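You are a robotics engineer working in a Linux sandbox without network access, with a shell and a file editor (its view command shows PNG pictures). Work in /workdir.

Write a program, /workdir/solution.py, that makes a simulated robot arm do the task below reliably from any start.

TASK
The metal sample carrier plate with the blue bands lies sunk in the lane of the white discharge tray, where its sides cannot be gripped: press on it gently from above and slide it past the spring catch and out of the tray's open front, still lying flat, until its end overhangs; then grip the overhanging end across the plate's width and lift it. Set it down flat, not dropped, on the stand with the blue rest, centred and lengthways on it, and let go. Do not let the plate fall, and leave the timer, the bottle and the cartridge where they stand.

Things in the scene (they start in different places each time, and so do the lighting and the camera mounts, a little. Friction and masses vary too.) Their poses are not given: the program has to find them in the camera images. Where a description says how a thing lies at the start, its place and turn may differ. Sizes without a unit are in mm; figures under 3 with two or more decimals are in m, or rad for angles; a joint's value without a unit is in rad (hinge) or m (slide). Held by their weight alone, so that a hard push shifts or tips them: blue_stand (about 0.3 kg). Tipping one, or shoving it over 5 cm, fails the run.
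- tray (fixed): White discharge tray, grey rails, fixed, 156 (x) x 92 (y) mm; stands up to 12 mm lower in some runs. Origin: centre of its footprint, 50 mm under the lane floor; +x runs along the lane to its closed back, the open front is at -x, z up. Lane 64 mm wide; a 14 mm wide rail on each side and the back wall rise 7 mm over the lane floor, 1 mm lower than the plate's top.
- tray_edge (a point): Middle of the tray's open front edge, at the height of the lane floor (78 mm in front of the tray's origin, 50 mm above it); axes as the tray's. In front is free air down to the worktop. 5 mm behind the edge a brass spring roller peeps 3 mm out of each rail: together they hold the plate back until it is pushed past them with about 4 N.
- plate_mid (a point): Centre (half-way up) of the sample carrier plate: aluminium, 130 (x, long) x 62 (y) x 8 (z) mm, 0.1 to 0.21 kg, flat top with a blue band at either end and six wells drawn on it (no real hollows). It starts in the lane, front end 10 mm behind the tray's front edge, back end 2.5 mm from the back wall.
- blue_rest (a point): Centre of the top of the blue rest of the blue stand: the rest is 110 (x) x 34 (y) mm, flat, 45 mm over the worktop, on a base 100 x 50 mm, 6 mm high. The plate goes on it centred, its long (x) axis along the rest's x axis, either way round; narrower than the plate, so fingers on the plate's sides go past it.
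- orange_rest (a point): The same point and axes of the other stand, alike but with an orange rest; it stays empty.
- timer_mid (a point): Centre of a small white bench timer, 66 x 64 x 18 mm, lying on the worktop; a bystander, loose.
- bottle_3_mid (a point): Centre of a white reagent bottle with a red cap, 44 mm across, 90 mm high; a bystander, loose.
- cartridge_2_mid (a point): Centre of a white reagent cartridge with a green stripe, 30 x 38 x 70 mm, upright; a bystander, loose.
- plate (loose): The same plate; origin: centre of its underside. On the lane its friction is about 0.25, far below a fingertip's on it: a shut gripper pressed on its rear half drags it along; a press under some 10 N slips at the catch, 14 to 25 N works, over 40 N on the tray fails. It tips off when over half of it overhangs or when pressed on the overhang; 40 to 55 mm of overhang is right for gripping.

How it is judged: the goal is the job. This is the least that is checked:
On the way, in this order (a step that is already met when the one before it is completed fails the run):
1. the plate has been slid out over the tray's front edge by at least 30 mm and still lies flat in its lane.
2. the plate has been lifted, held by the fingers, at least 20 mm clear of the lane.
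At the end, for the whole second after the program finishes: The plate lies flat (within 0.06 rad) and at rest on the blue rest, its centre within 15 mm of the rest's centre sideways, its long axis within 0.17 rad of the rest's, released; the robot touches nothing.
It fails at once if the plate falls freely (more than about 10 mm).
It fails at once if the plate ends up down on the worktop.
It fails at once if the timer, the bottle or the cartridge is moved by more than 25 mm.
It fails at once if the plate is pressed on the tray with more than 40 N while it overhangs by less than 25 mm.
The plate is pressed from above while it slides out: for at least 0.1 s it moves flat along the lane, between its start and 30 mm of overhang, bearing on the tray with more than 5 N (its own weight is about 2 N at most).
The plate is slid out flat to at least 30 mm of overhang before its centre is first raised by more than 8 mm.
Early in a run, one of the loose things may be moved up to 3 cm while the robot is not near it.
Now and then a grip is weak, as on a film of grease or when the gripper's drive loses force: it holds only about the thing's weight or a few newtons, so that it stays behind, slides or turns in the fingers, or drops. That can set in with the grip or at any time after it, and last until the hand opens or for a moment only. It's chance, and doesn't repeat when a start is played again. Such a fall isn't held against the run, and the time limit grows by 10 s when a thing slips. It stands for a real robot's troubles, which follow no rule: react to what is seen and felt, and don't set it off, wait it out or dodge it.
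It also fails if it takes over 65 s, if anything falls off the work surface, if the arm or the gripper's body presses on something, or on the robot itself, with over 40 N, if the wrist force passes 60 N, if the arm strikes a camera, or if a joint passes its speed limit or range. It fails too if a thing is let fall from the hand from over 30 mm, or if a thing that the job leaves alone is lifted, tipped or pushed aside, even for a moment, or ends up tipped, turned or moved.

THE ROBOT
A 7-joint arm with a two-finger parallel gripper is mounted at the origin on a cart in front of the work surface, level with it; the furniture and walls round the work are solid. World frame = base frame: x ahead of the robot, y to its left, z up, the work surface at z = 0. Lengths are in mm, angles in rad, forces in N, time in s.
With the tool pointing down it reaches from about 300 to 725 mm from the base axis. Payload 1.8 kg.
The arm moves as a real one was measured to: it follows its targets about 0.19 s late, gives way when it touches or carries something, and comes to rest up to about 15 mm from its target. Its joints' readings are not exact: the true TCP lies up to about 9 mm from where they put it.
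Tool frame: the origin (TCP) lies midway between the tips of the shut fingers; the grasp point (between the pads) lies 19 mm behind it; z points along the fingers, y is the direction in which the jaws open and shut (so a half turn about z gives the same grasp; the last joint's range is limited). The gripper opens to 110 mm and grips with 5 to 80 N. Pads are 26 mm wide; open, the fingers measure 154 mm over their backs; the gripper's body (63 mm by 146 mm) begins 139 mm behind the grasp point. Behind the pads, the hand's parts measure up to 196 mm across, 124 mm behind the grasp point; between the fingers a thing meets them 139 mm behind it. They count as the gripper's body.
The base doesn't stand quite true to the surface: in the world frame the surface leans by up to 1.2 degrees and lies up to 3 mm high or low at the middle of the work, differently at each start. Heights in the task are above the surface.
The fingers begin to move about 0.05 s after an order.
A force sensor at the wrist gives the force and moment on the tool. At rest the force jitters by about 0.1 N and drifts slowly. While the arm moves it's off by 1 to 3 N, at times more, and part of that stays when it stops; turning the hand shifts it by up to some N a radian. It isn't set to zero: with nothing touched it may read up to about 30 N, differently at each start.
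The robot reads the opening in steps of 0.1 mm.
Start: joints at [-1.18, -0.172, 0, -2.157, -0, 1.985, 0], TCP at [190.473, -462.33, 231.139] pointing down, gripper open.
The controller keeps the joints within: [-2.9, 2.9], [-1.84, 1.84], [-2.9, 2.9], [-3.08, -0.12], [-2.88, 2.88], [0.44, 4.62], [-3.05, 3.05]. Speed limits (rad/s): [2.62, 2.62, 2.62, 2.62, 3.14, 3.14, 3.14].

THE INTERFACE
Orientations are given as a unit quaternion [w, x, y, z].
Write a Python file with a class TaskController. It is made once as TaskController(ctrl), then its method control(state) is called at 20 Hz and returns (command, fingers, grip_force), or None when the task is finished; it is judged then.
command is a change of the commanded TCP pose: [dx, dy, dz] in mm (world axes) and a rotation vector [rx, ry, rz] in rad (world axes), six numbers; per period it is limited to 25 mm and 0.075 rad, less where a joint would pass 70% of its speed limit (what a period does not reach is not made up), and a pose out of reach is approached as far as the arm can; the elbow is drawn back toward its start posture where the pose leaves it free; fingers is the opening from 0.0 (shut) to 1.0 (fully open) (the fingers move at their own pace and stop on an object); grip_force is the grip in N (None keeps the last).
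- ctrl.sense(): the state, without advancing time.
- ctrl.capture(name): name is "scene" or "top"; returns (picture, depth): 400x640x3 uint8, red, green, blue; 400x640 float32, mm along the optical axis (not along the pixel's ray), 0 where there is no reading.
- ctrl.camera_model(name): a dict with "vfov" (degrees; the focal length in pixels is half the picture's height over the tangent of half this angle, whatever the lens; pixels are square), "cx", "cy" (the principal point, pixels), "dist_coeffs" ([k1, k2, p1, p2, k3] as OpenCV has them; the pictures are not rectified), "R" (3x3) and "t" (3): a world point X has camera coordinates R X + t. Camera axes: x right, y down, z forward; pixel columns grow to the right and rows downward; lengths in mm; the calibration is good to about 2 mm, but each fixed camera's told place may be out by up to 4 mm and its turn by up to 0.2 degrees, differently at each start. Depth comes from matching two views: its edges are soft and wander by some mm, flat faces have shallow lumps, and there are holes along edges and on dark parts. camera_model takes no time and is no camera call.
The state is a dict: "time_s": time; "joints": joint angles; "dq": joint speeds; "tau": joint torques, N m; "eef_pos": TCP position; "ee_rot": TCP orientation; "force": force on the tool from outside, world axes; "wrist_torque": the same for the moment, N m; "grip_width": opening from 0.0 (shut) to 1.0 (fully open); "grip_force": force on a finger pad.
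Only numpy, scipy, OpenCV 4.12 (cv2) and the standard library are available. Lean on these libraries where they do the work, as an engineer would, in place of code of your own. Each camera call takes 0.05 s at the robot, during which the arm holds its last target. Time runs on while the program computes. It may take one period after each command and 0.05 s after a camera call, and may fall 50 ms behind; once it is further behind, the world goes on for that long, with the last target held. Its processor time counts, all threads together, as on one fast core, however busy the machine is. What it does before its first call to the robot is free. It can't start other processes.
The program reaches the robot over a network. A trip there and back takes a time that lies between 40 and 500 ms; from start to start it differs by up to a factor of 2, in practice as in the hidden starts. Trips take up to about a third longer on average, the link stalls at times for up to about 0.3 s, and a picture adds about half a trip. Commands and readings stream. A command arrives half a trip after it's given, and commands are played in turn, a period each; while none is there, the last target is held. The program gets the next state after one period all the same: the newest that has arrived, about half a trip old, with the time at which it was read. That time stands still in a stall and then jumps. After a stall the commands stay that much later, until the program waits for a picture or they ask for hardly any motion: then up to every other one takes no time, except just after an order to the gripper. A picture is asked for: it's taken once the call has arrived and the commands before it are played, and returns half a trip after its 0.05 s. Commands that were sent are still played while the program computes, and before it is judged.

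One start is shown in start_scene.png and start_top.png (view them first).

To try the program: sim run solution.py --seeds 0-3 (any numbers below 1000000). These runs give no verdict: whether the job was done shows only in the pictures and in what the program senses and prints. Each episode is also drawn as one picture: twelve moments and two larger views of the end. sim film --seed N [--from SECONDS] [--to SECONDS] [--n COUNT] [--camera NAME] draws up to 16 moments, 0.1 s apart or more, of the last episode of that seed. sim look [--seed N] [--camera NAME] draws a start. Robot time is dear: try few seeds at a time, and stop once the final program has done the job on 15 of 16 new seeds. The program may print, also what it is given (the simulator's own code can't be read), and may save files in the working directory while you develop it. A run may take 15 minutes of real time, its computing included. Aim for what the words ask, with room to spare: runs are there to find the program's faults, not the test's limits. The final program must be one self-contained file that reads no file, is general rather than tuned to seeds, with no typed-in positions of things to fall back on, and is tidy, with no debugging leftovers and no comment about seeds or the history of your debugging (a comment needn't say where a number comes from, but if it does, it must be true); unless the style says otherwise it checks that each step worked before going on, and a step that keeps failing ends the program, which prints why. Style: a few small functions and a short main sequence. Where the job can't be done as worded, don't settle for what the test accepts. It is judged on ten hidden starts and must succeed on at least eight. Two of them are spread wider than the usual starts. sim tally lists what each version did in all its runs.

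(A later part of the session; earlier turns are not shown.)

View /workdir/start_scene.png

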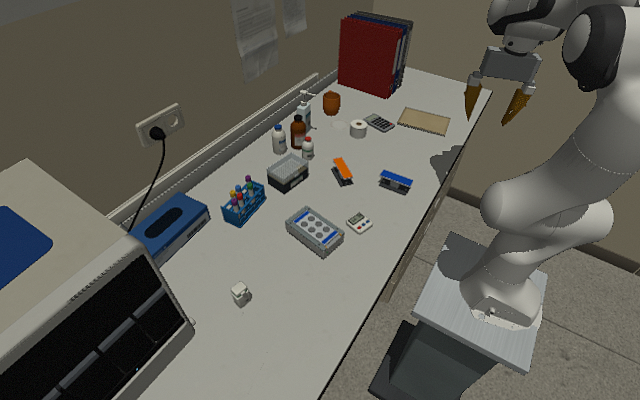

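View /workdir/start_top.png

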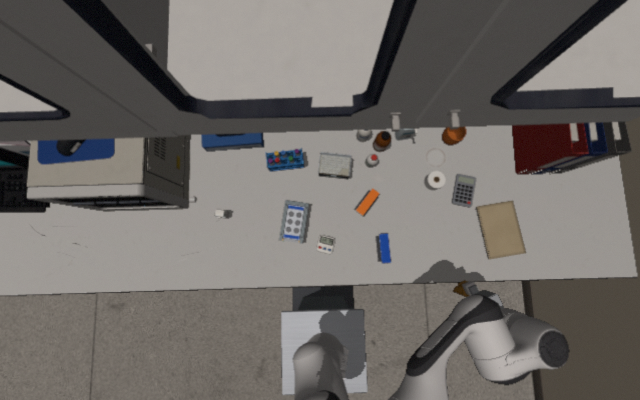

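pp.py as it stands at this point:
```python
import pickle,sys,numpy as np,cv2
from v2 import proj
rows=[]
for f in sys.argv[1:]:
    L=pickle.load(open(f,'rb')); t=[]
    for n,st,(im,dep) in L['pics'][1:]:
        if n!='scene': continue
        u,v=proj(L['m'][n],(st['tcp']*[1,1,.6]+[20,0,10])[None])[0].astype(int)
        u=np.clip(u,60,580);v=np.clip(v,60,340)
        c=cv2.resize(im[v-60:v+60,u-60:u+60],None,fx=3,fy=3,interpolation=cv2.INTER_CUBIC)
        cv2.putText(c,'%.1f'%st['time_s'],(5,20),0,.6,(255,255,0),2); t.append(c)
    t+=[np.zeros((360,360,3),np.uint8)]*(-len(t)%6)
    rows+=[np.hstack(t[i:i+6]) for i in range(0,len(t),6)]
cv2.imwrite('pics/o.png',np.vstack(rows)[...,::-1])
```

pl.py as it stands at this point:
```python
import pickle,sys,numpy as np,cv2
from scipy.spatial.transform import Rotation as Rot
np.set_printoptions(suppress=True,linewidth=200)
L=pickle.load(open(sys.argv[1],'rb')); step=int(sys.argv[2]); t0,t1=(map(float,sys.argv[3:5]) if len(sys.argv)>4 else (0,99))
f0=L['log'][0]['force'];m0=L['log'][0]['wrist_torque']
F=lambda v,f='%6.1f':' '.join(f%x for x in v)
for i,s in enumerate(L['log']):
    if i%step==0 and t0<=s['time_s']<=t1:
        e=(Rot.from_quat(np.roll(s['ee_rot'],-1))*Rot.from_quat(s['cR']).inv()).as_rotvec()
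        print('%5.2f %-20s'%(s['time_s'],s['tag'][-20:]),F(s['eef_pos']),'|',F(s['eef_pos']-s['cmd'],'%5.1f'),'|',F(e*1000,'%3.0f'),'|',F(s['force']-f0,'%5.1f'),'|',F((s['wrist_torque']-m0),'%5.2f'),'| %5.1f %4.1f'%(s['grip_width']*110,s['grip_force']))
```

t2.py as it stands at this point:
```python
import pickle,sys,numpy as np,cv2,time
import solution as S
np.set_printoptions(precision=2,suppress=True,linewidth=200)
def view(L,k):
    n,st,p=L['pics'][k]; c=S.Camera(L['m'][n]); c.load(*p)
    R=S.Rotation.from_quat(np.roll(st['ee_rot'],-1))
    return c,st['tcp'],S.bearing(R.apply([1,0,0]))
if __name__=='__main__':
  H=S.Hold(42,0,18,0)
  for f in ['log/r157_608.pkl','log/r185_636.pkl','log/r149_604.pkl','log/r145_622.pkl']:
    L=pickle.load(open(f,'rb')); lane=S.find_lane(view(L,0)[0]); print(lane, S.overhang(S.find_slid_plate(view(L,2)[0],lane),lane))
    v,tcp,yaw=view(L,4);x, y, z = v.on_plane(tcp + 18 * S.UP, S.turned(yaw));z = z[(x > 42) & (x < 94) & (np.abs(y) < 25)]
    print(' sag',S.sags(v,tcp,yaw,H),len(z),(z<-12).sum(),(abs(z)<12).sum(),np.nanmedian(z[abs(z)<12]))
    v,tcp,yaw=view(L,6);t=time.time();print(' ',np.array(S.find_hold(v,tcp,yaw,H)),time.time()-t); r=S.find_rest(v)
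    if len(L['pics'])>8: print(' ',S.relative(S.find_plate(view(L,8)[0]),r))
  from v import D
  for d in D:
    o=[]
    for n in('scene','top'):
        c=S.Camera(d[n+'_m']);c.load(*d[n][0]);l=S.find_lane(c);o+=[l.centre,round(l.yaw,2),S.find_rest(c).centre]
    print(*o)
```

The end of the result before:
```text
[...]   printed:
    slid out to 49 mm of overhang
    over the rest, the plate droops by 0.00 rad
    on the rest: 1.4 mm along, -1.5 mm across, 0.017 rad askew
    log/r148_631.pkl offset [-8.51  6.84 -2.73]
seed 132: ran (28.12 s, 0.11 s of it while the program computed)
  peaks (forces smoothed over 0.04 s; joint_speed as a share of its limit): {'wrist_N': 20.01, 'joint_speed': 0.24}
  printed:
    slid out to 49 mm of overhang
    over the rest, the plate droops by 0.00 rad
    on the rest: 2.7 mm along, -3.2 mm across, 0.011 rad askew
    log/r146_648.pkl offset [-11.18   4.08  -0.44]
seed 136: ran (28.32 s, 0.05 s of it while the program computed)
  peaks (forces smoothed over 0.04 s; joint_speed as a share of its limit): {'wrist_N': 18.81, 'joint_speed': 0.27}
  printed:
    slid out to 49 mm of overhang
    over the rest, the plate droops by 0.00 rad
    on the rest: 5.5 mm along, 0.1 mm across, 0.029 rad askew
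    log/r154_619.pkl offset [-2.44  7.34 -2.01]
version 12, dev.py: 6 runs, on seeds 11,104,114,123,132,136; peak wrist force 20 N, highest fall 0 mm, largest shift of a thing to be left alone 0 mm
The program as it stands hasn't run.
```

```bash
cd /workdir; python3 pp.py log/r138_646.pkl log/r142_635.pkl;python3 pl.py log/r138_646.pkl 4 20 27|cut -c1-140; python3 pl.py log/r142_635.pkl 5 21 45|cut -c1-140; cat > t7.py <<'E'
from t2 import *
for f in sys.argv[1:]:
  L=pickle.load(open(f,'rb')); print(f)
  for k,p in enumerate(L['pics']):
    v,tcp,yaw=view(L,k); print(' ',k,p[0],round(p[1]['time_s'],1),'rest',*(S.find_rest(v) or []),'plate',*(S.find_plate(v) or []))
E
python3 t7.py log/r138_646.pkl log/r142_635.pkl
```

View /workdir/pics/o.png

```text
20.10 put_do                560.8 -157.2  173.0 | -27.0  -0.8  36.1 |   0  -1 160 |   0.2   0.0  -0.9 | -0.13  0.17  0.14 |  52.1 81.0
20.30 put_do                571.4 -152.7  148.9 | -25.9   1.2  30.5 |   1   3 142 |   0.5  -0.0  -0.3 | -0.11  0.07  0.14 |  52.1 81.0
20.50 put_do                582.4 -149.3  123.5 | -17.3   4.0  10.3 |   0   7  67 |   0.8   0.8  -1.5 | -0.08  0.02  0.13 |  52.1 81.0
20.70 put_do                588.6 -148.5  110.0 | -11.1   4.7   7.8 |  -1  12  18 |   0.9   0.3  -1.7 | -0.08 -0.00  0.13 |  52.1 81.0
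20.90 put_do                591.5 -149.8  106.2 |  -8.2   3.5  21.6 |  -0   9   6 |   0.1  -0.1  -0.6 | -0.08  0.06  0.13 |  52.1 81.0
21.10 put_do                595.3 -151.9   94.8 |  -4.4   1.4  21.3 |  -1   4   3 |   0.6   0.3  -0.8 | -0.09  0.05  0.13 |  52.1 81.0
21.30 put_do                597.8 -152.9   77.5 |  -1.9   0.4   4.5 |  -1   6   2 |   1.4   0.2  -1.3 | -0.09  0.03  0.13 |  52.1 81.0
21.50 .lay_on.set_do.lower  598.5 -152.8   71.0 |  -1.2   0.5  -1.1 |   1   7   1 |   0.4   0.3  -0.1 | -0.06  0.07  0.13 |  51.8 83.7
21.70 .lay_on.set_do.lower  599.7 -152.6   71.4 |   0.1   0.7   3.2 |   3   4  -1 |   0.1   0.3  -0.2 | -0.09  0.04  0.12 |  51.8 83.7
21.90 .lay_on.set_do.lower  600.6 -152.2   71.3 |   1.0   1.0   7.0 |   5   1  -2 |   0.3   0.4  -0.0 | -0.09  0.05  0.13 |  51.8 83.7
22.10 .lay_on.set_do.lower  601.7 -152.0   69.2 |   2.1   1.3   8.7 |   7  -1  -2 |   0.3   0.0   0.4 | -0.07  0.06  0.14 |  51.8 83.7
22.30 .lay_on.set_do.lower  602.7 -152.0   66.1 |   3.1   1.3   9.4 |   8  -3  -3 |   0.0   0.5   0.6 | -0.04  0.04  0.15 |  51.8 83.6
22.50 .lay_on.set_do.lower  603.6 -152.0   63.4 |   4.0   1.2  10.6 |   9  -4  -3 |   0.3   0.2   1.5 | -0.03  0.04  0.14 |  51.8 83.6
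22.70 n.set_do.finger.wait  604.2 -152.2   61.1 |   4.5   1.1   9.3 |  11  -6  -4 |   0.7  -0.2   0.7 | -0.14  0.07  0.12 |  59.4 11.8
22.90 n.set_do.finger.wait  604.3 -152.6   56.5 |   4.6   0.7   4.7 |  12  -5  -7 |   0.5  -0.9   0.3 | -0.33  0.01  0.06 |  59.4 12.0
23.10 n.set_do.finger.wait  604.2 -153.2   55.2 |   4.5   0.0   3.4 |  13  -6  -9 |   0.4  -0.9   0.4 | -0.34  0.03  0.05 |  59.4 12.0
23.30 .lay_on.set_do.lower  604.2 -153.1   55.1 |   4.6   0.2   7.2 |  14  -6 -11 |   0.1  -0.9   0.4 | -0.40  0.10  0.04 |  59.4 12.0
23.50 .lay_on.set_do.lower  604.2 -152.8   54.0 |   4.5   0.5   9.9 |  15  -7 -11 |   0.5  -0.7   0.4 | -0.39  0.01  0.05 |  59.4 12.0
23.70 .lay_on.set_do.lower  603.8 -152.8   50.2 |   4.2   0.5  10.0 |  15  -8 -12 |   0.6  -0.7   0.4 | -0.50 -0.02 -0.02 |  59.4 12.0
23.90 .lay_on.set_do.lower  601.3 -153.3   44.4 |   1.6  -0.1   8.1 |  13  -3 -12 |   0.6  -1.0  -0.6 | -0.51  0.08 -0.00 |  59.4 12.0
24.10 .lay_on.set_do.lower  600.0 -153.2   39.3 |   0.3   0.0   6.8 |  11  -1 -10 |   0.6  -0.8  -0.7 | -0.53  0.07 -0.01 |  59.4 12.0
24.30 .lay_on.set_do.lower  599.9 -153.3   37.4 |   0.3  -0.1   8.7 |   9  -1  -9 |  -0.1  -0.6   2.5 | -0.43  0.32 -0.03 |  59.4 12.0
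24.50 .lay_on.set_do.lower  600.0 -153.3   37.2 |   0.3  -0.1  12.4 |   8  -1  -9 |  -0.7  -0.4   4.5 | -0.39  0.52 -0.03 |  59.4 12.0
24.70 n.set_do.finger.wait  600.0 -153.3   36.9 |   0.4  -0.1  13.1 |   7  -2  -9 |  -1.6  -0.4   6.7 | -0.32  0.74 -0.04 |  59.4 12.0
24.90 n.set_do.finger.wait  600.4 -150.5   30.3 |   0.7   2.8   6.5 |   8  -3  -5 |   0.5   0.4  -0.1 | -0.06  0.04  0.12 |  77.5  0.0
25.10 n.set_do.finger.wait  599.9 -149.0   25.6 |   0.2   4.3   1.8 |  10  -0  -3 |   0.8   0.3  -0.2 | -0.09  0.02  0.12 |  78.0  0.0
25.30 rise.move             600.0 -149.3   25.6 |   1.1   3.7  -3.1 |  10  -1  -4 |   0.7  -0.0   0.1 | -0.09  0.03  0.12 |  78.0  0.0
25.50 rise.move             600.0 -149.5   25.6 |   3.1   3.1 -15.5 |  10  -1  -4 |   0.4   0.1   0.2 | -0.10  0.01  0.12 |  78.0  0.0
25.70 rise.move             601.9 -149.8   29.6 |   7.3   2.2 -25.6 |   9  -7  -3 |   0.4   0.8  -0.4 | -0.09  0.06  0.12 |  78.0  0.0
25.90 rise.move             607.0 -150.8   42.8 |  13.9   0.7 -21.5 |   5 -25  -2 |   0.4   0.2  -0.1 | -0.10  0.05  0.12 |  78.0  0.0
26.10 move                  607.0 -150.6   56.9 |  14.1   0.9 -11.8 |   4 -29  -1 |   0.4   0.7   0.5 | -0.09  0.08  0.13 |  78.0  0.0
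26.30 move                  606.5 -150.5   63.9 |  13.6   1.0 -27.8 |   4 -31  -0 |   0.6  -0.1   0.1 | -0.09  0.07  0.12 |  78.0  0.0
26.50 move                  603.6 -149.6   72.5 |  10.7   1.9 -56.3 |   6 -26   0 |   1.2   0.4  -0.4 | -0.09  0.10  0.12 |  78.0  0.0
26.70 move                  601.6 -148.6  102.6 |   8.7   3.0 -63.3 |   8 -22   1 |   0.5  -0.1  -0.7 | -0.09  0.09  0.12 |  78.0  0.0
26.90 move                  601.8 -148.2  146.0 |   8.9   3.3 -42.8 |   9 -26   2 |   0.2   0.7   1.0 | -0.10  0.08  0.12 |  78.0  0.0
21.02 put_do                638.0 -254.0  108.5 |  -9.9   1.6  16.0 |   3  12  29 |  -0.5   0.8  -1.6 | -0.05  0.06 -0.02 |  58.7 50.0
21.27 put_do                642.6 -254.9   96.2 |  -5.2   0.7  29.1 |   2   6  19 |  -0.1   0.4  -1.5 | -0.04  0.07 -0.02 |  58.7 50.0
21.52 put_do                647.4 -255.6   69.1 |  -0.5   0.1  13.5 |   4   5  14 |  -0.0   0.7  -2.3 | -0.04  0.06 -0.02 |  58.7 50.0
21.77 put_do                648.8 -255.3   51.8 |   1.0   0.4  -3.8 |   7   6  10 |  -0.4   0.6  -3.3 | -0.05  0.07 -0.02 |  58.7 50.0
22.02 .lay_on.set_do.lower  650.1 -254.7   51.2 |   2.3   1.0  -1.2 |  11   2   6 |  -0.5   0.7  -2.2 | -0.06  0.08 -0.02 |  58.7 50.0
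22.27 .lay_on.set_do.lower  651.3 -254.1   51.1 |   3.5   1.6   2.7 |  14  -2   2 |  -0.2   0.7  -1.8 | -0.06  0.08 -0.02 |  58.7 50.0
22.52 .lay_on.set_do.lower  651.3 -253.5   48.7 |   3.4   2.2   4.3 |  16  -5  -0 |  -0.4   0.8  -2.2 | -0.08  0.09 -0.01 |  58.7 50.0
22.77 .lay_on.set_do.lower  650.0 -253.6   44.4 |   2.1   2.0   4.0 |  15  -4  -1 |  -0.2   1.0  -1.9 | -0.08  0.10 -0.02 |  58.7 50.0
23.02 .lay_on.set_do.lower  649.4 -254.2   40.9 |   1.6   1.5   4.5 |  13  -4  -1 |  -0.4   0.9  -1.0 | -0.02  0.09 -0.00 |  58.7 50.0
23.27 n.set_do.finger.wait  649.7 -254.5   39.9 |   1.8   1.2   6.7 |  10  -6  -1 |  -0.9   1.2   0.5 |  0.01  0.15 -0.02 |  58.7 50.0
23.52 n.set_do.finger.wait  649.7 -254.5   39.7 |   1.9   1.2   6.5 |  10  -6  -1 |  -1.0   1.3   2.2 |  0.09  0.33 -0.01 |  59.7 12.0
23.77 n.set_do.finger.wait  649.8 -254.5   39.6 |   1.9   1.2   6.4 |  10  -6  -1 |  -1.3   1.5   3.1 |  0.12  0.39 -0.00 |  59.7 12.0
24.02 n.set_do.finger.wait  650.1 -254.8   38.8 |   2.3   0.9   5.6 |   9  -8  -1 |  -0.5   0.8  -0.1 | -0.06  0.03 -0.01 |  75.2  0.0
24.27 n.set_do.finger.wait  649.9 -255.3   36.4 |   2.1   0.4   3.2 |   9  -7  -1 |  -0.3   0.7  -0.3 | -0.08  0.04 -0.02 |  78.0  0.0
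24.52 rise.move             650.0 -255.2   36.3 |   3.0   0.2  -1.9 |   9  -7  -1 |  -0.2   1.0  -0.2 | -0.07  0.05 -0.02 |  78.0  0.0
24.77 rise.move             650.1 -255.3   36.5 |   5.5  -0.8 -18.3 |   9  -7  -1 |  -0.4   0.9  -0.6 | -0.07  0.06 -0.01 |  78.0  0.0
25.02 rise.move             653.9 -256.8   46.6 |  11.9  -3.4 -24.7 |   3 -21  -1 |  -0.5   0.6  -0.7 | -0.06  0.08 -0.01 |  78.0  0.0
25.27 move                  657.2 -257.9   65.8 |  16.0  -4.7 -11.4 |  -2 -36  -1 |  -0.3   1.0   0.8 | -0.04  0.11 -0.03 |  78.0  0.0
25.52 move                  656.6 -257.6   75.5 |  15.3  -4.4 -27.0 |  -2 -37  -1 |   0.1   0.6  -0.5 | -0.05  0.11 -0.02 |  78.0  0.0
25.77 move                  652.8 -255.9   90.2 |  11.6  -2.7 -57.9 |   1 -31   0 |  -0.5   0.9  -1.6 | -0.04  0.12 -0.02 |  78.0  0.0
26.02 move                  651.4 -254.7  137.0 |  10.1  -1.5 -47.7 |   2 -31   1 |  -0.5   0.3   0.1 | -0.04  0.10 -0.01 |  78.0  0.0
26.27 wait                  650.8 -254.3  181.3 |   9.5  -1.1 -10.3 |   1 -36   1 |  -0.0   0.7   0.5 | -0.06  0.11 -0.00 |  78.0  0.0
26.52 search.move           651.0 -254.6  191.8 |   8.9  -1.0   0.2 |   0 -38   1 |  -0.3   0.8  -0.4 | -0.07  0.11 -0.02 |  78.0  0.0
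27.00 search.move           650.5 -254.5  191.6 | -14.3  11.0  -0.0 |   0 -37   1 |  -0.8   0.8  -0.6 | -0.04  0.15 -0.02 |  78.0  0.0
27.25 search.move           660.8 -260.2  194.5 | -21.7  14.5   2.9 |   1 -32   0 |  -1.1   1.1  -0.5 | -0.03  0.15 -0.01 |  78.0  0.0
27.50 search.wait           681.4 -271.5  193.1 |  -1.1   3.2   1.5 |  -1 -33  -2 |  -0.1   0.8  -0.4 | -0.09  0.03 -0.02 |  78.0  0.0
27.86 pick_u.move           688.0 -274.8  189.8 |   1.7   1.6  -1.8 |  -1 -33   8 |   0.0   0.6  -0.6 | -0.05  0.10 -0.03 |  83.3  0.0
28.11 pick_u.move           689.4 -275.3  192.4 |  -0.7   2.6   1.3 |  -1 -32  14 |  -0.7   1.0  -0.5 | -0.04  0.11 -0.01 |  86.0  0.0
28.36 pick_u.move           693.8 -277.2  191.4 |   3.8   0.7  18.3 |  -1 -32   4 |  -0.3   0.5  -0.0 | -0.06  0.04 -0.01 |  86.0  0.0
28.61 pick_u.move           691.5 -277.3  178.4 |   1.5   0.7  41.8 |   4 -16   2 |  -0.2   0.3   0.6 | -0.07  0.04 -0.02 |  86.0  0.0
28.86 pick_u.move           691.1 -278.4  145.0 |   1.0  -0.5  48.3 |   6  -4  -0 |  -0.3   0.8   0.7 | -0.07  0.02 -0.02 |  86.0  0.0
29.11 pick_u.move           690.9 -279.1  101.5 |   0.8  -1.2  31.6 |   6   1  -1 |  -0.9   0.9  -0.1 | -0.06  0.01 -0.02 |  86.0  0.0
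29.36 pick_u.wait           689.4 -278.3   71.7 |  -0.7  -0.4   6.7 |   7   4  -1 |  -1.0   0.6  -1.0 | -0.06  0.02 -0.01 |  86.0  0.0
29.61 pick_u.wait           689.0 -277.8   65.3 |  -1.1   0.1   0.2 |   7   5  -1 |   0.1   0.5  -0.2 | -0.06  0.01 -0.01 |  86.0  0.0
29.86 pick_u.lower          689.8 -278.0   65.5 |  -0.3  -0.0   5.4 |   5   3  -1 |  -0.3   0.7  -0.2 | -0.06  0.02 -0.02 |  86.0  0.0
30.11 pick_u.lower          690.2 -278.2   64.1 |   0.1  -0.2  10.3 |   4   1  -1 |  -0.5   0.9  -0.0 | -0.06  0.00 -0.02 |  86.0  0.0
30.36 pick_u.lower          689.4 -277.9   58.4 |  -0.6   0.1  10.8 |   3   1  -1 |  -0.4   0.7   0.1 | -0.05  0.02 -0.01 |  86.0  0.0
30.61 pick_u.lower          689.3 -277.8   51.8 |  -0.8   0.2  10.5 |   3   1  -1 |  -0.3   0.9   0.2 | -0.04  0.03 -0.02 |  86.0  0.0
30.86 pick_u.lower          689.5 -277.8   45.6 |  -0.6   0.1  10.2 |   2   1  -1 |  -0.5   0.4  -0.3 | -0.04  0.02 -0.01 |  86.0  0.0
31.11 pick_u.lower          689.7 -277.9   39.5 |  -0.4   0.1   7.6 |   2   1  -1 |  -0.3   0.4  -0.6 | -0.04  0.01 -0.01 |  86.0  0.0
31.36 pick_u.finger.wait    689.8 -278.0   35.5 |  -0.3  -0.0   4.8 |   2   1  -0 |  -0.4   1.1  -0.4 | -0.05  0.02 -0.01 |  86.0  0.0
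31.61 pick_u.finger.wait    689.9 -278.0   34.5 |  -0.2  -0.1   3.8 |   1   1  -0 |  -0.8   0.9   0.5 |  0.00  0.14  0.00 |  58.7 50.2
31.86 pick_u.rise.move      689.9 -278.0   34.5 |  -0.1  -0.1   3.5 |   1   1  -0 |  -0.8   0.8   0.6 |  0.01  0.15 -0.00 |  58.7 50.2
32.11 pick_u.rise.move      689.9 -278.0   34.5 |   1.5  -0.7  -7.2 |   1   1  -0 |  -0.7   0.7   0.6 |  0.02  0.14 -0.01 |  58.7 50.2
32.36 pick_u.rise.move      690.2 -278.2   35.2 |   4.5  -1.9 -24.9 |   1   0  -0 |  -0.4   0.6  -2.7 | -0.05  0.03 -0.01 |  58.7 50.3
32.61 pick_u.rise.move      694.9 -280.0   48.4 |  11.2  -4.5 -24.8 |  -6 -16  -0 |  -0.4   0.4  -2.5 | -0.07  0.04 -0.01 |  58.7 50.3
32.86 pick_u.wait           697.0 -280.6   66.0 |  13.5  -5.2  -8.5 |  -9 -27  -0 |  -0.3   0.7  -1.8 | -0.04  0.08 -0.02 |  58.7 50.3
33.23 put_do.move           695.4 -280.0   68.2 |  11.8  -4.6 -18.6 |  -9 -25   0 |  -0.6   0.8  -2.4 | -0.03  0.08 -0.01 |  58.7 50.3
33.48 put_do.move           693.8 -279.3   73.7 |  10.3  -3.9 -54.6 |  -8 -22   0 |  -0.3   0.4  -3.2 | -0.06  0.06 -0.02 |  58.7 50.3
33.73 put_do.move           690.5 -277.5  111.3 |   6.9  -2.1 -61.4 |  -5 -17   1 |  -1.0   1.0  -3.2 | -0.06  0.06 -0.01 |  58.7 50.3
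33.98 put_do.move           689.4 -276.4  163.4 |   5.9  -1.0 -28.2 |  -5 -20   2 |  -0.3   0.7  -1.5 | -0.05  0.07 -0.02 |  58.7 50.3
34.23 put_do.move           690.0 -276.5  188.1 |  10.9  -3.5  -3.5 |  -7 -25 -62 |  -0.1   0.8  -1.2 | -0.06  0.07 -0.02 |  58.7 50.3
34.48 put_do.move           689.6 -275.7  187.6 |  22.5  -9.3  -4.0 |  -9 -22 -199 |  -0.1   0.5  -2.0 | -0.06  0.02 -0.03 |  58.7 50.3
34.73 put_do.move           679.2 -269.8  183.9 |  27.9 -12.2  -7.7 |  -3  -4 -277 |  -0.2   0.6  -2.3 | -0.08  0.04 -0.03 |  58.7 50.3
34.98 put_do.move           664.6 -262.0  185.6 |  28.1 -12.6  -6.0 |   1   1 -275 |  -1.0   0.5  -2.3 | -0.12  0.03 -0.02 |  58.7 50.3
35.23 put_do.move           648.9 -252.5  186.8 |  21.8  -8.2  -4.8 |   3   3 -196 |  -0.7   1.7  -2.3 | -0.13  0.06 -0.01 |  58.7 50.3
35.48 put_do.wait           636.4 -245.3  187.0 |  10.9  -1.9  -4.7 |   5   5 -75 |  -1.3   1.4  -2.2 | -0.14  0.08 -0.02 |  58.7 50.3
35.73 put_do.wait           631.1 -242.9  187.1 |   5.6   0.5  -4.5 |   5   6 -31 |  -1.0   1.1  -2.1 | -0.17  0.05 -0.02 |  58.7 50.3
36.09 put_do                630.5 -242.6  186.5 |   4.3   1.1  -4.1 |   4   6 -14 |  -1.0   1.0  -2.1 | -0.17  0.04 -0.01 |  58.7 50.3
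36.34 put_do                630.6 -243.1  186.2 |  -3.4   4.2   6.7 |   4   5 102 |  -0.8   1.4  -1.7 | -0.13  0.04 -0.01 |  58.7 50.3
36.59 put_do                630.9 -248.2  181.7 | -17.0   5.6  21.9 |  -1   5 222 |  -1.1   1.6  -1.7 | -0.14  0.08 -0.02 |  58.7 50.3
36.84 put_do                636.7 -254.2  161.4 | -26.7   6.6  23.6 | -10  10 265 |  -0.5   1.0  -2.3 | -0.09  0.07 -0.01 |  58.7 50.3
37.09 put_do                649.7 -260.9  137.7 | -25.6   5.5  16.8 | -11  14 220 |  -0.2   1.3  -2.0 | -0.07 -0.02 -0.01 |  58.7 50.3
37.34 put_do                662.5 -266.9  119.2 | -17.3   1.6   4.7 | -11  14 104 |   0.1   0.8  -2.4 | -0.05 -0.05 -0.02 |  58.7 50.3
37.59 put_do                670.1 -270.0  110.6 |  -9.6  -1.6   7.6 | -13  13  22 |  -0.1   1.1  -2.1 | -0.04 -0.08 -0.03 |  58.7 50.3
37.84 put_do                673.0 -271.0  104.2 |  -6.7  -2.6  26.6 | -14  11   8 |  -0.6   0.8  -1.5 | -0.02 -0.01 -0.00 |  58.7 50.3
38.09 put_do                677.7 -272.5   81.4 |  -2.0  -4.1  22.9 | -15   8   4 |  -0.4   0.9  -2.2 | -0.03 -0.02 -0.01 |  58.7 50.3
38.34 put_do                680.4 -272.7   57.3 |   0.6  -4.3   0.7 | -14   9   3 |  -0.4   0.4  -2.9 | -0.03 -0.03 -0.02 |  58.7 50.3
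38.59 .lay_on.set_do.lower  681.5 -271.3   52.6 |   1.7  -2.9  -2.3 | -13   9   2 |  -0.2   0.6  -2.2 | -0.04 -0.05 -0.01 |  58.7 50.3
38.84 .lay_on.set_do.lower  682.6 -270.4   52.8 |   2.9  -2.0   1.8 | -12   6   2 |  -0.4   0.6  -2.1 | -0.03 -0.02 -0.01 |  58.7 50.3
39.09 .lay_on.set_do.lower  682.7 -269.6   50.3 |   2.9  -1.2   3.4 | -12   5   2 |  -0.2   0.6  -2.0 | -0.04 -0.02 -0.02 |  58.7 50.3
39.34 .lay_on.set_do.lower  681.4 -268.7   46.1 |   1.6  -0.3   3.1 | -11   5   2 |  -0.2   0.5  -2.0 | -0.03 -0.01 -0.02 |  58.7 50.3
39.59 .lay_on.set_do.lower  680.3 -268.3   42.5 |   0.5   0.1   3.6 |  -9   4   1 |  -0.2   0.8  -2.1 | -0.04 -0.01 -0.02 |  58.7 50.3
39.84 .lay_on.set_do.lower  679.3 -268.2   39.3 |  -0.5   0.3   4.3 |  -7   4   0 |  -0.5   0.7  -1.7 | -0.05  0.00 -0.02 |  58.7 50.3
40.09 .lay_on.set_do.lower  679.1 -268.1   35.4 |  -0.7   0.4   4.5 |  -6   3  -0 |  -0.3   0.7  -1.9 | -0.06  0.00 -0.01 |  58.7 50.3
40.34 .lay_on.set_do.lower  679.4 -268.1   34.3 |  -0.3   0.3   7.2 |  -5   2  -1 |  -0.8   0.9   0.2 |  0.04  0.19  0.01 |  58.7 50.3
40.59 n.set_do.finger.wait  679.4 -268.1   34.1 |  -0.3   0.3   7.1 |  -4   1  -1 |  -1.2   1.0   1.9 |  0.07  0.32  0.02 |  59.7 12.0
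40.84 n.set_do.finger.wait  679.4 -268.1   34.1 |  -0.3   0.3   7.1 |  -3   1  -2 |  -1.3   0.8   1.9 |  0.07  0.32  0.02 |  59.7 12.0
41.09 .lay_on.set_do.lower  679.4 -268.1   34.1 |  -0.3   0.4  10.1 |  -3   1  -2 |  -1.4   0.9   2.2 |  0.05  0.34  0.02 |  59.7 12.0
41.34 n.set_do.finger.wait  679.8 -268.1   33.5 |   0.1   0.3  10.2 |  -3  -1  -2 |  -0.4   0.4   0.5 | -0.05  0.02 -0.00 |  69.9  0.0
41.59 n.set_do.finger.wait  680.4 -267.6   26.6 |   0.7   0.9   3.4 |  -2  -2  -1 |  -0.3   1.0  -0.5 | -0.03  0.03 -0.02 |  78.0  0.0
41.84 rise.move             680.5 -267.5   25.7 |   1.2   0.8  -0.4 |  -2  -2  -1 |  -0.3   0.7   0.0 | -0.03  0.03 -0.02 |  78.0  0.0
42.09 rise.move             680.5 -267.5   25.7 |   3.5  -0.1 -15.0 |  -1  -2  -1 |  -0.4   0.8  -0.3 | -0.03  0.05 -0.02 |  78.0  0.0
42.34 rise.move             683.4 -268.6   33.2 |   9.0  -2.2 -24.9 |  -5 -12  -1 |  -0.1   0.5  -0.9 | -0.03  0.06 -0.02 |  78.0  0.0
42.59 rise.move             688.8 -270.6   52.4 |  15.6  -4.7 -13.2 | -12 -31  -1 |   0.2   0.8  -0.2 | -0.02  0.09 -0.01 |  78.0  0.0
42.84 move                  688.5 -270.4   64.1 |  15.3  -4.5 -20.1 | -13 -34  -2 |  -0.3   0.7  -0.1 | -0.00  0.09 -0.02 |  78.0  0.0
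43.09 move                  685.6 -269.1   74.3 |  12.3  -3.2 -54.5 | -10 -29  -2 |  -0.5   0.9  -1.9 | -0.01  0.10 -0.01 |  78.0  0.0
43.34 move                  682.3 -267.5  116.5 |   9.0  -1.6 -57.1 |  -8 -25  -1 |   0.1   0.8  -0.7 | -0.03  0.09 -0.01 |  78.0  0.0
43.59 move                  681.0 -266.7  168.6 |   7.8  -0.8 -23.5 |  -9 -29  -2 |  -0.3   0.7   0.9 | -0.01  0.09 -0.01 |  78.0  0.0
43.84 wait                  681.5 -266.8  192.1 |   8.3  -0.9   0.0 | -10 -33  -2 |  -0.2   0.7   0.3 | -0.04  0.08 -0.01 |  78.0  0.0
44.21 pick_u.move           681.0 -266.6  192.3 |   6.3  -3.3   0.2 |  -9 -32   4 |  -0.3   0.4  -0.4 | -0.02  0.09 -0.01 |  83.3  0.0
44.46 pick_u.move           681.7 -264.8  192.3 |   5.6  -4.0   0.7 |  -8 -32   5 |   0.1   0.5  -0.2 | -0.04  0.10 -0.02 |  86.0  0.0
44.71 pick_u.move           682.7 -261.5  192.0 |   6.6  -0.7  18.3 |  -5 -32  -1 |  -0.2   0.9   0.1 | -0.02  0.09 -0.01 |  86.0  0.0
44.96 pick_u.move           678.5 -259.9  180.7 |   2.4   0.9  43.1 |   2 -15  -2 |   0.1   0.6   0.6 | -0.04  0.09 -0.02 |  86.0  0.0
log/r138_646.pkl
  0 scene 0.1 rest [ 617.05 -169.89   43.97] -0.10897232058633359 plate [504.42  85.12  49.76] -0.2404725672608825
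  1 top 0.3 rest [ 615.41 -171.95   42.16] -0.07469634551411118 plate [501.56  84.92  49.35] -0.2371645263438097
  2 scene 0.4 rest [ 617.42 -170.52   43.39] -0.10897232058633385 plate [504.26  85.04  49.89] -0.23692712151718714
  3 scene 10.4 rest plate
  4 top 11.5 rest [ 607.92 -147.11   40.16] -0.08453913430977904 plate
  5 scene 16.4 rest plate
  6 scene 19.6 rest [ 613.72 -146.09   44.17] -0.04436196990900965 plate
  7 scene 27.5 rest plate
  8 top 27.6 rest plate
  9 scene 28.5 rest plate
  10 top 28.6 rest plate
  11 scene 30.4 rest plate
  12 top 30.5 rest plate
log/r142_635.pkl
  0 scene 0.1 rest [ 672.35 -232.2    44.42] -0.48486142507041047 plate [553.56  26.57  49.7 ] 0.3387758928703788
  1 top 0.2 rest [ 666.53 -240.79   45.1 ] -0.4924384733685152 plate [548.93  17.08  49.65] 0.3604530400553487
  2 scene 0.3 rest [ 673.05 -233.34   43.47] -0.4848614250704104 plate [553.19  27.12  50.35] 0.3387758928703766
  3 scene 10.4 rest plate [497.59   6.8   50.37] 0.3506923802359636
  4 top 11.6 rest [ 667.47 -270.12   45.28] -0.4933501354738931 plate
  5 scene 16.4 rest [ 676.55 -261.82   45.18] -0.5417610915758889 plate [498.54   7.66  84.12] 0.32222990594935036
  6 scene 19.3 rest [ 674.85 -262.49   43.77] -0.5034041972752147 plate
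  7 scene 26.6 rest plate
  8 top 26.8 rest plate
  9 scene 27.7 rest plate [ 682.49 -265.72   52.2 ] -0.524737444393991
  10 scene 33.1 rest plate
  11 scene 36.0 rest [ 673.99 -262.     44.22] -0.4957426434820733 plate
  12 scene 44.1 rest plate [ 670.22 -254.29   53.79] -0.5080219945197658
  13 scene 49.5 rest plate
  14 scene 52.4 rest [ 673.99 -262.2    44.13] -0.4953278801859843 plate
  15 scene 60.2 rest plate [ 678.25 -260.62   52.33] -0.47767965703539117
```

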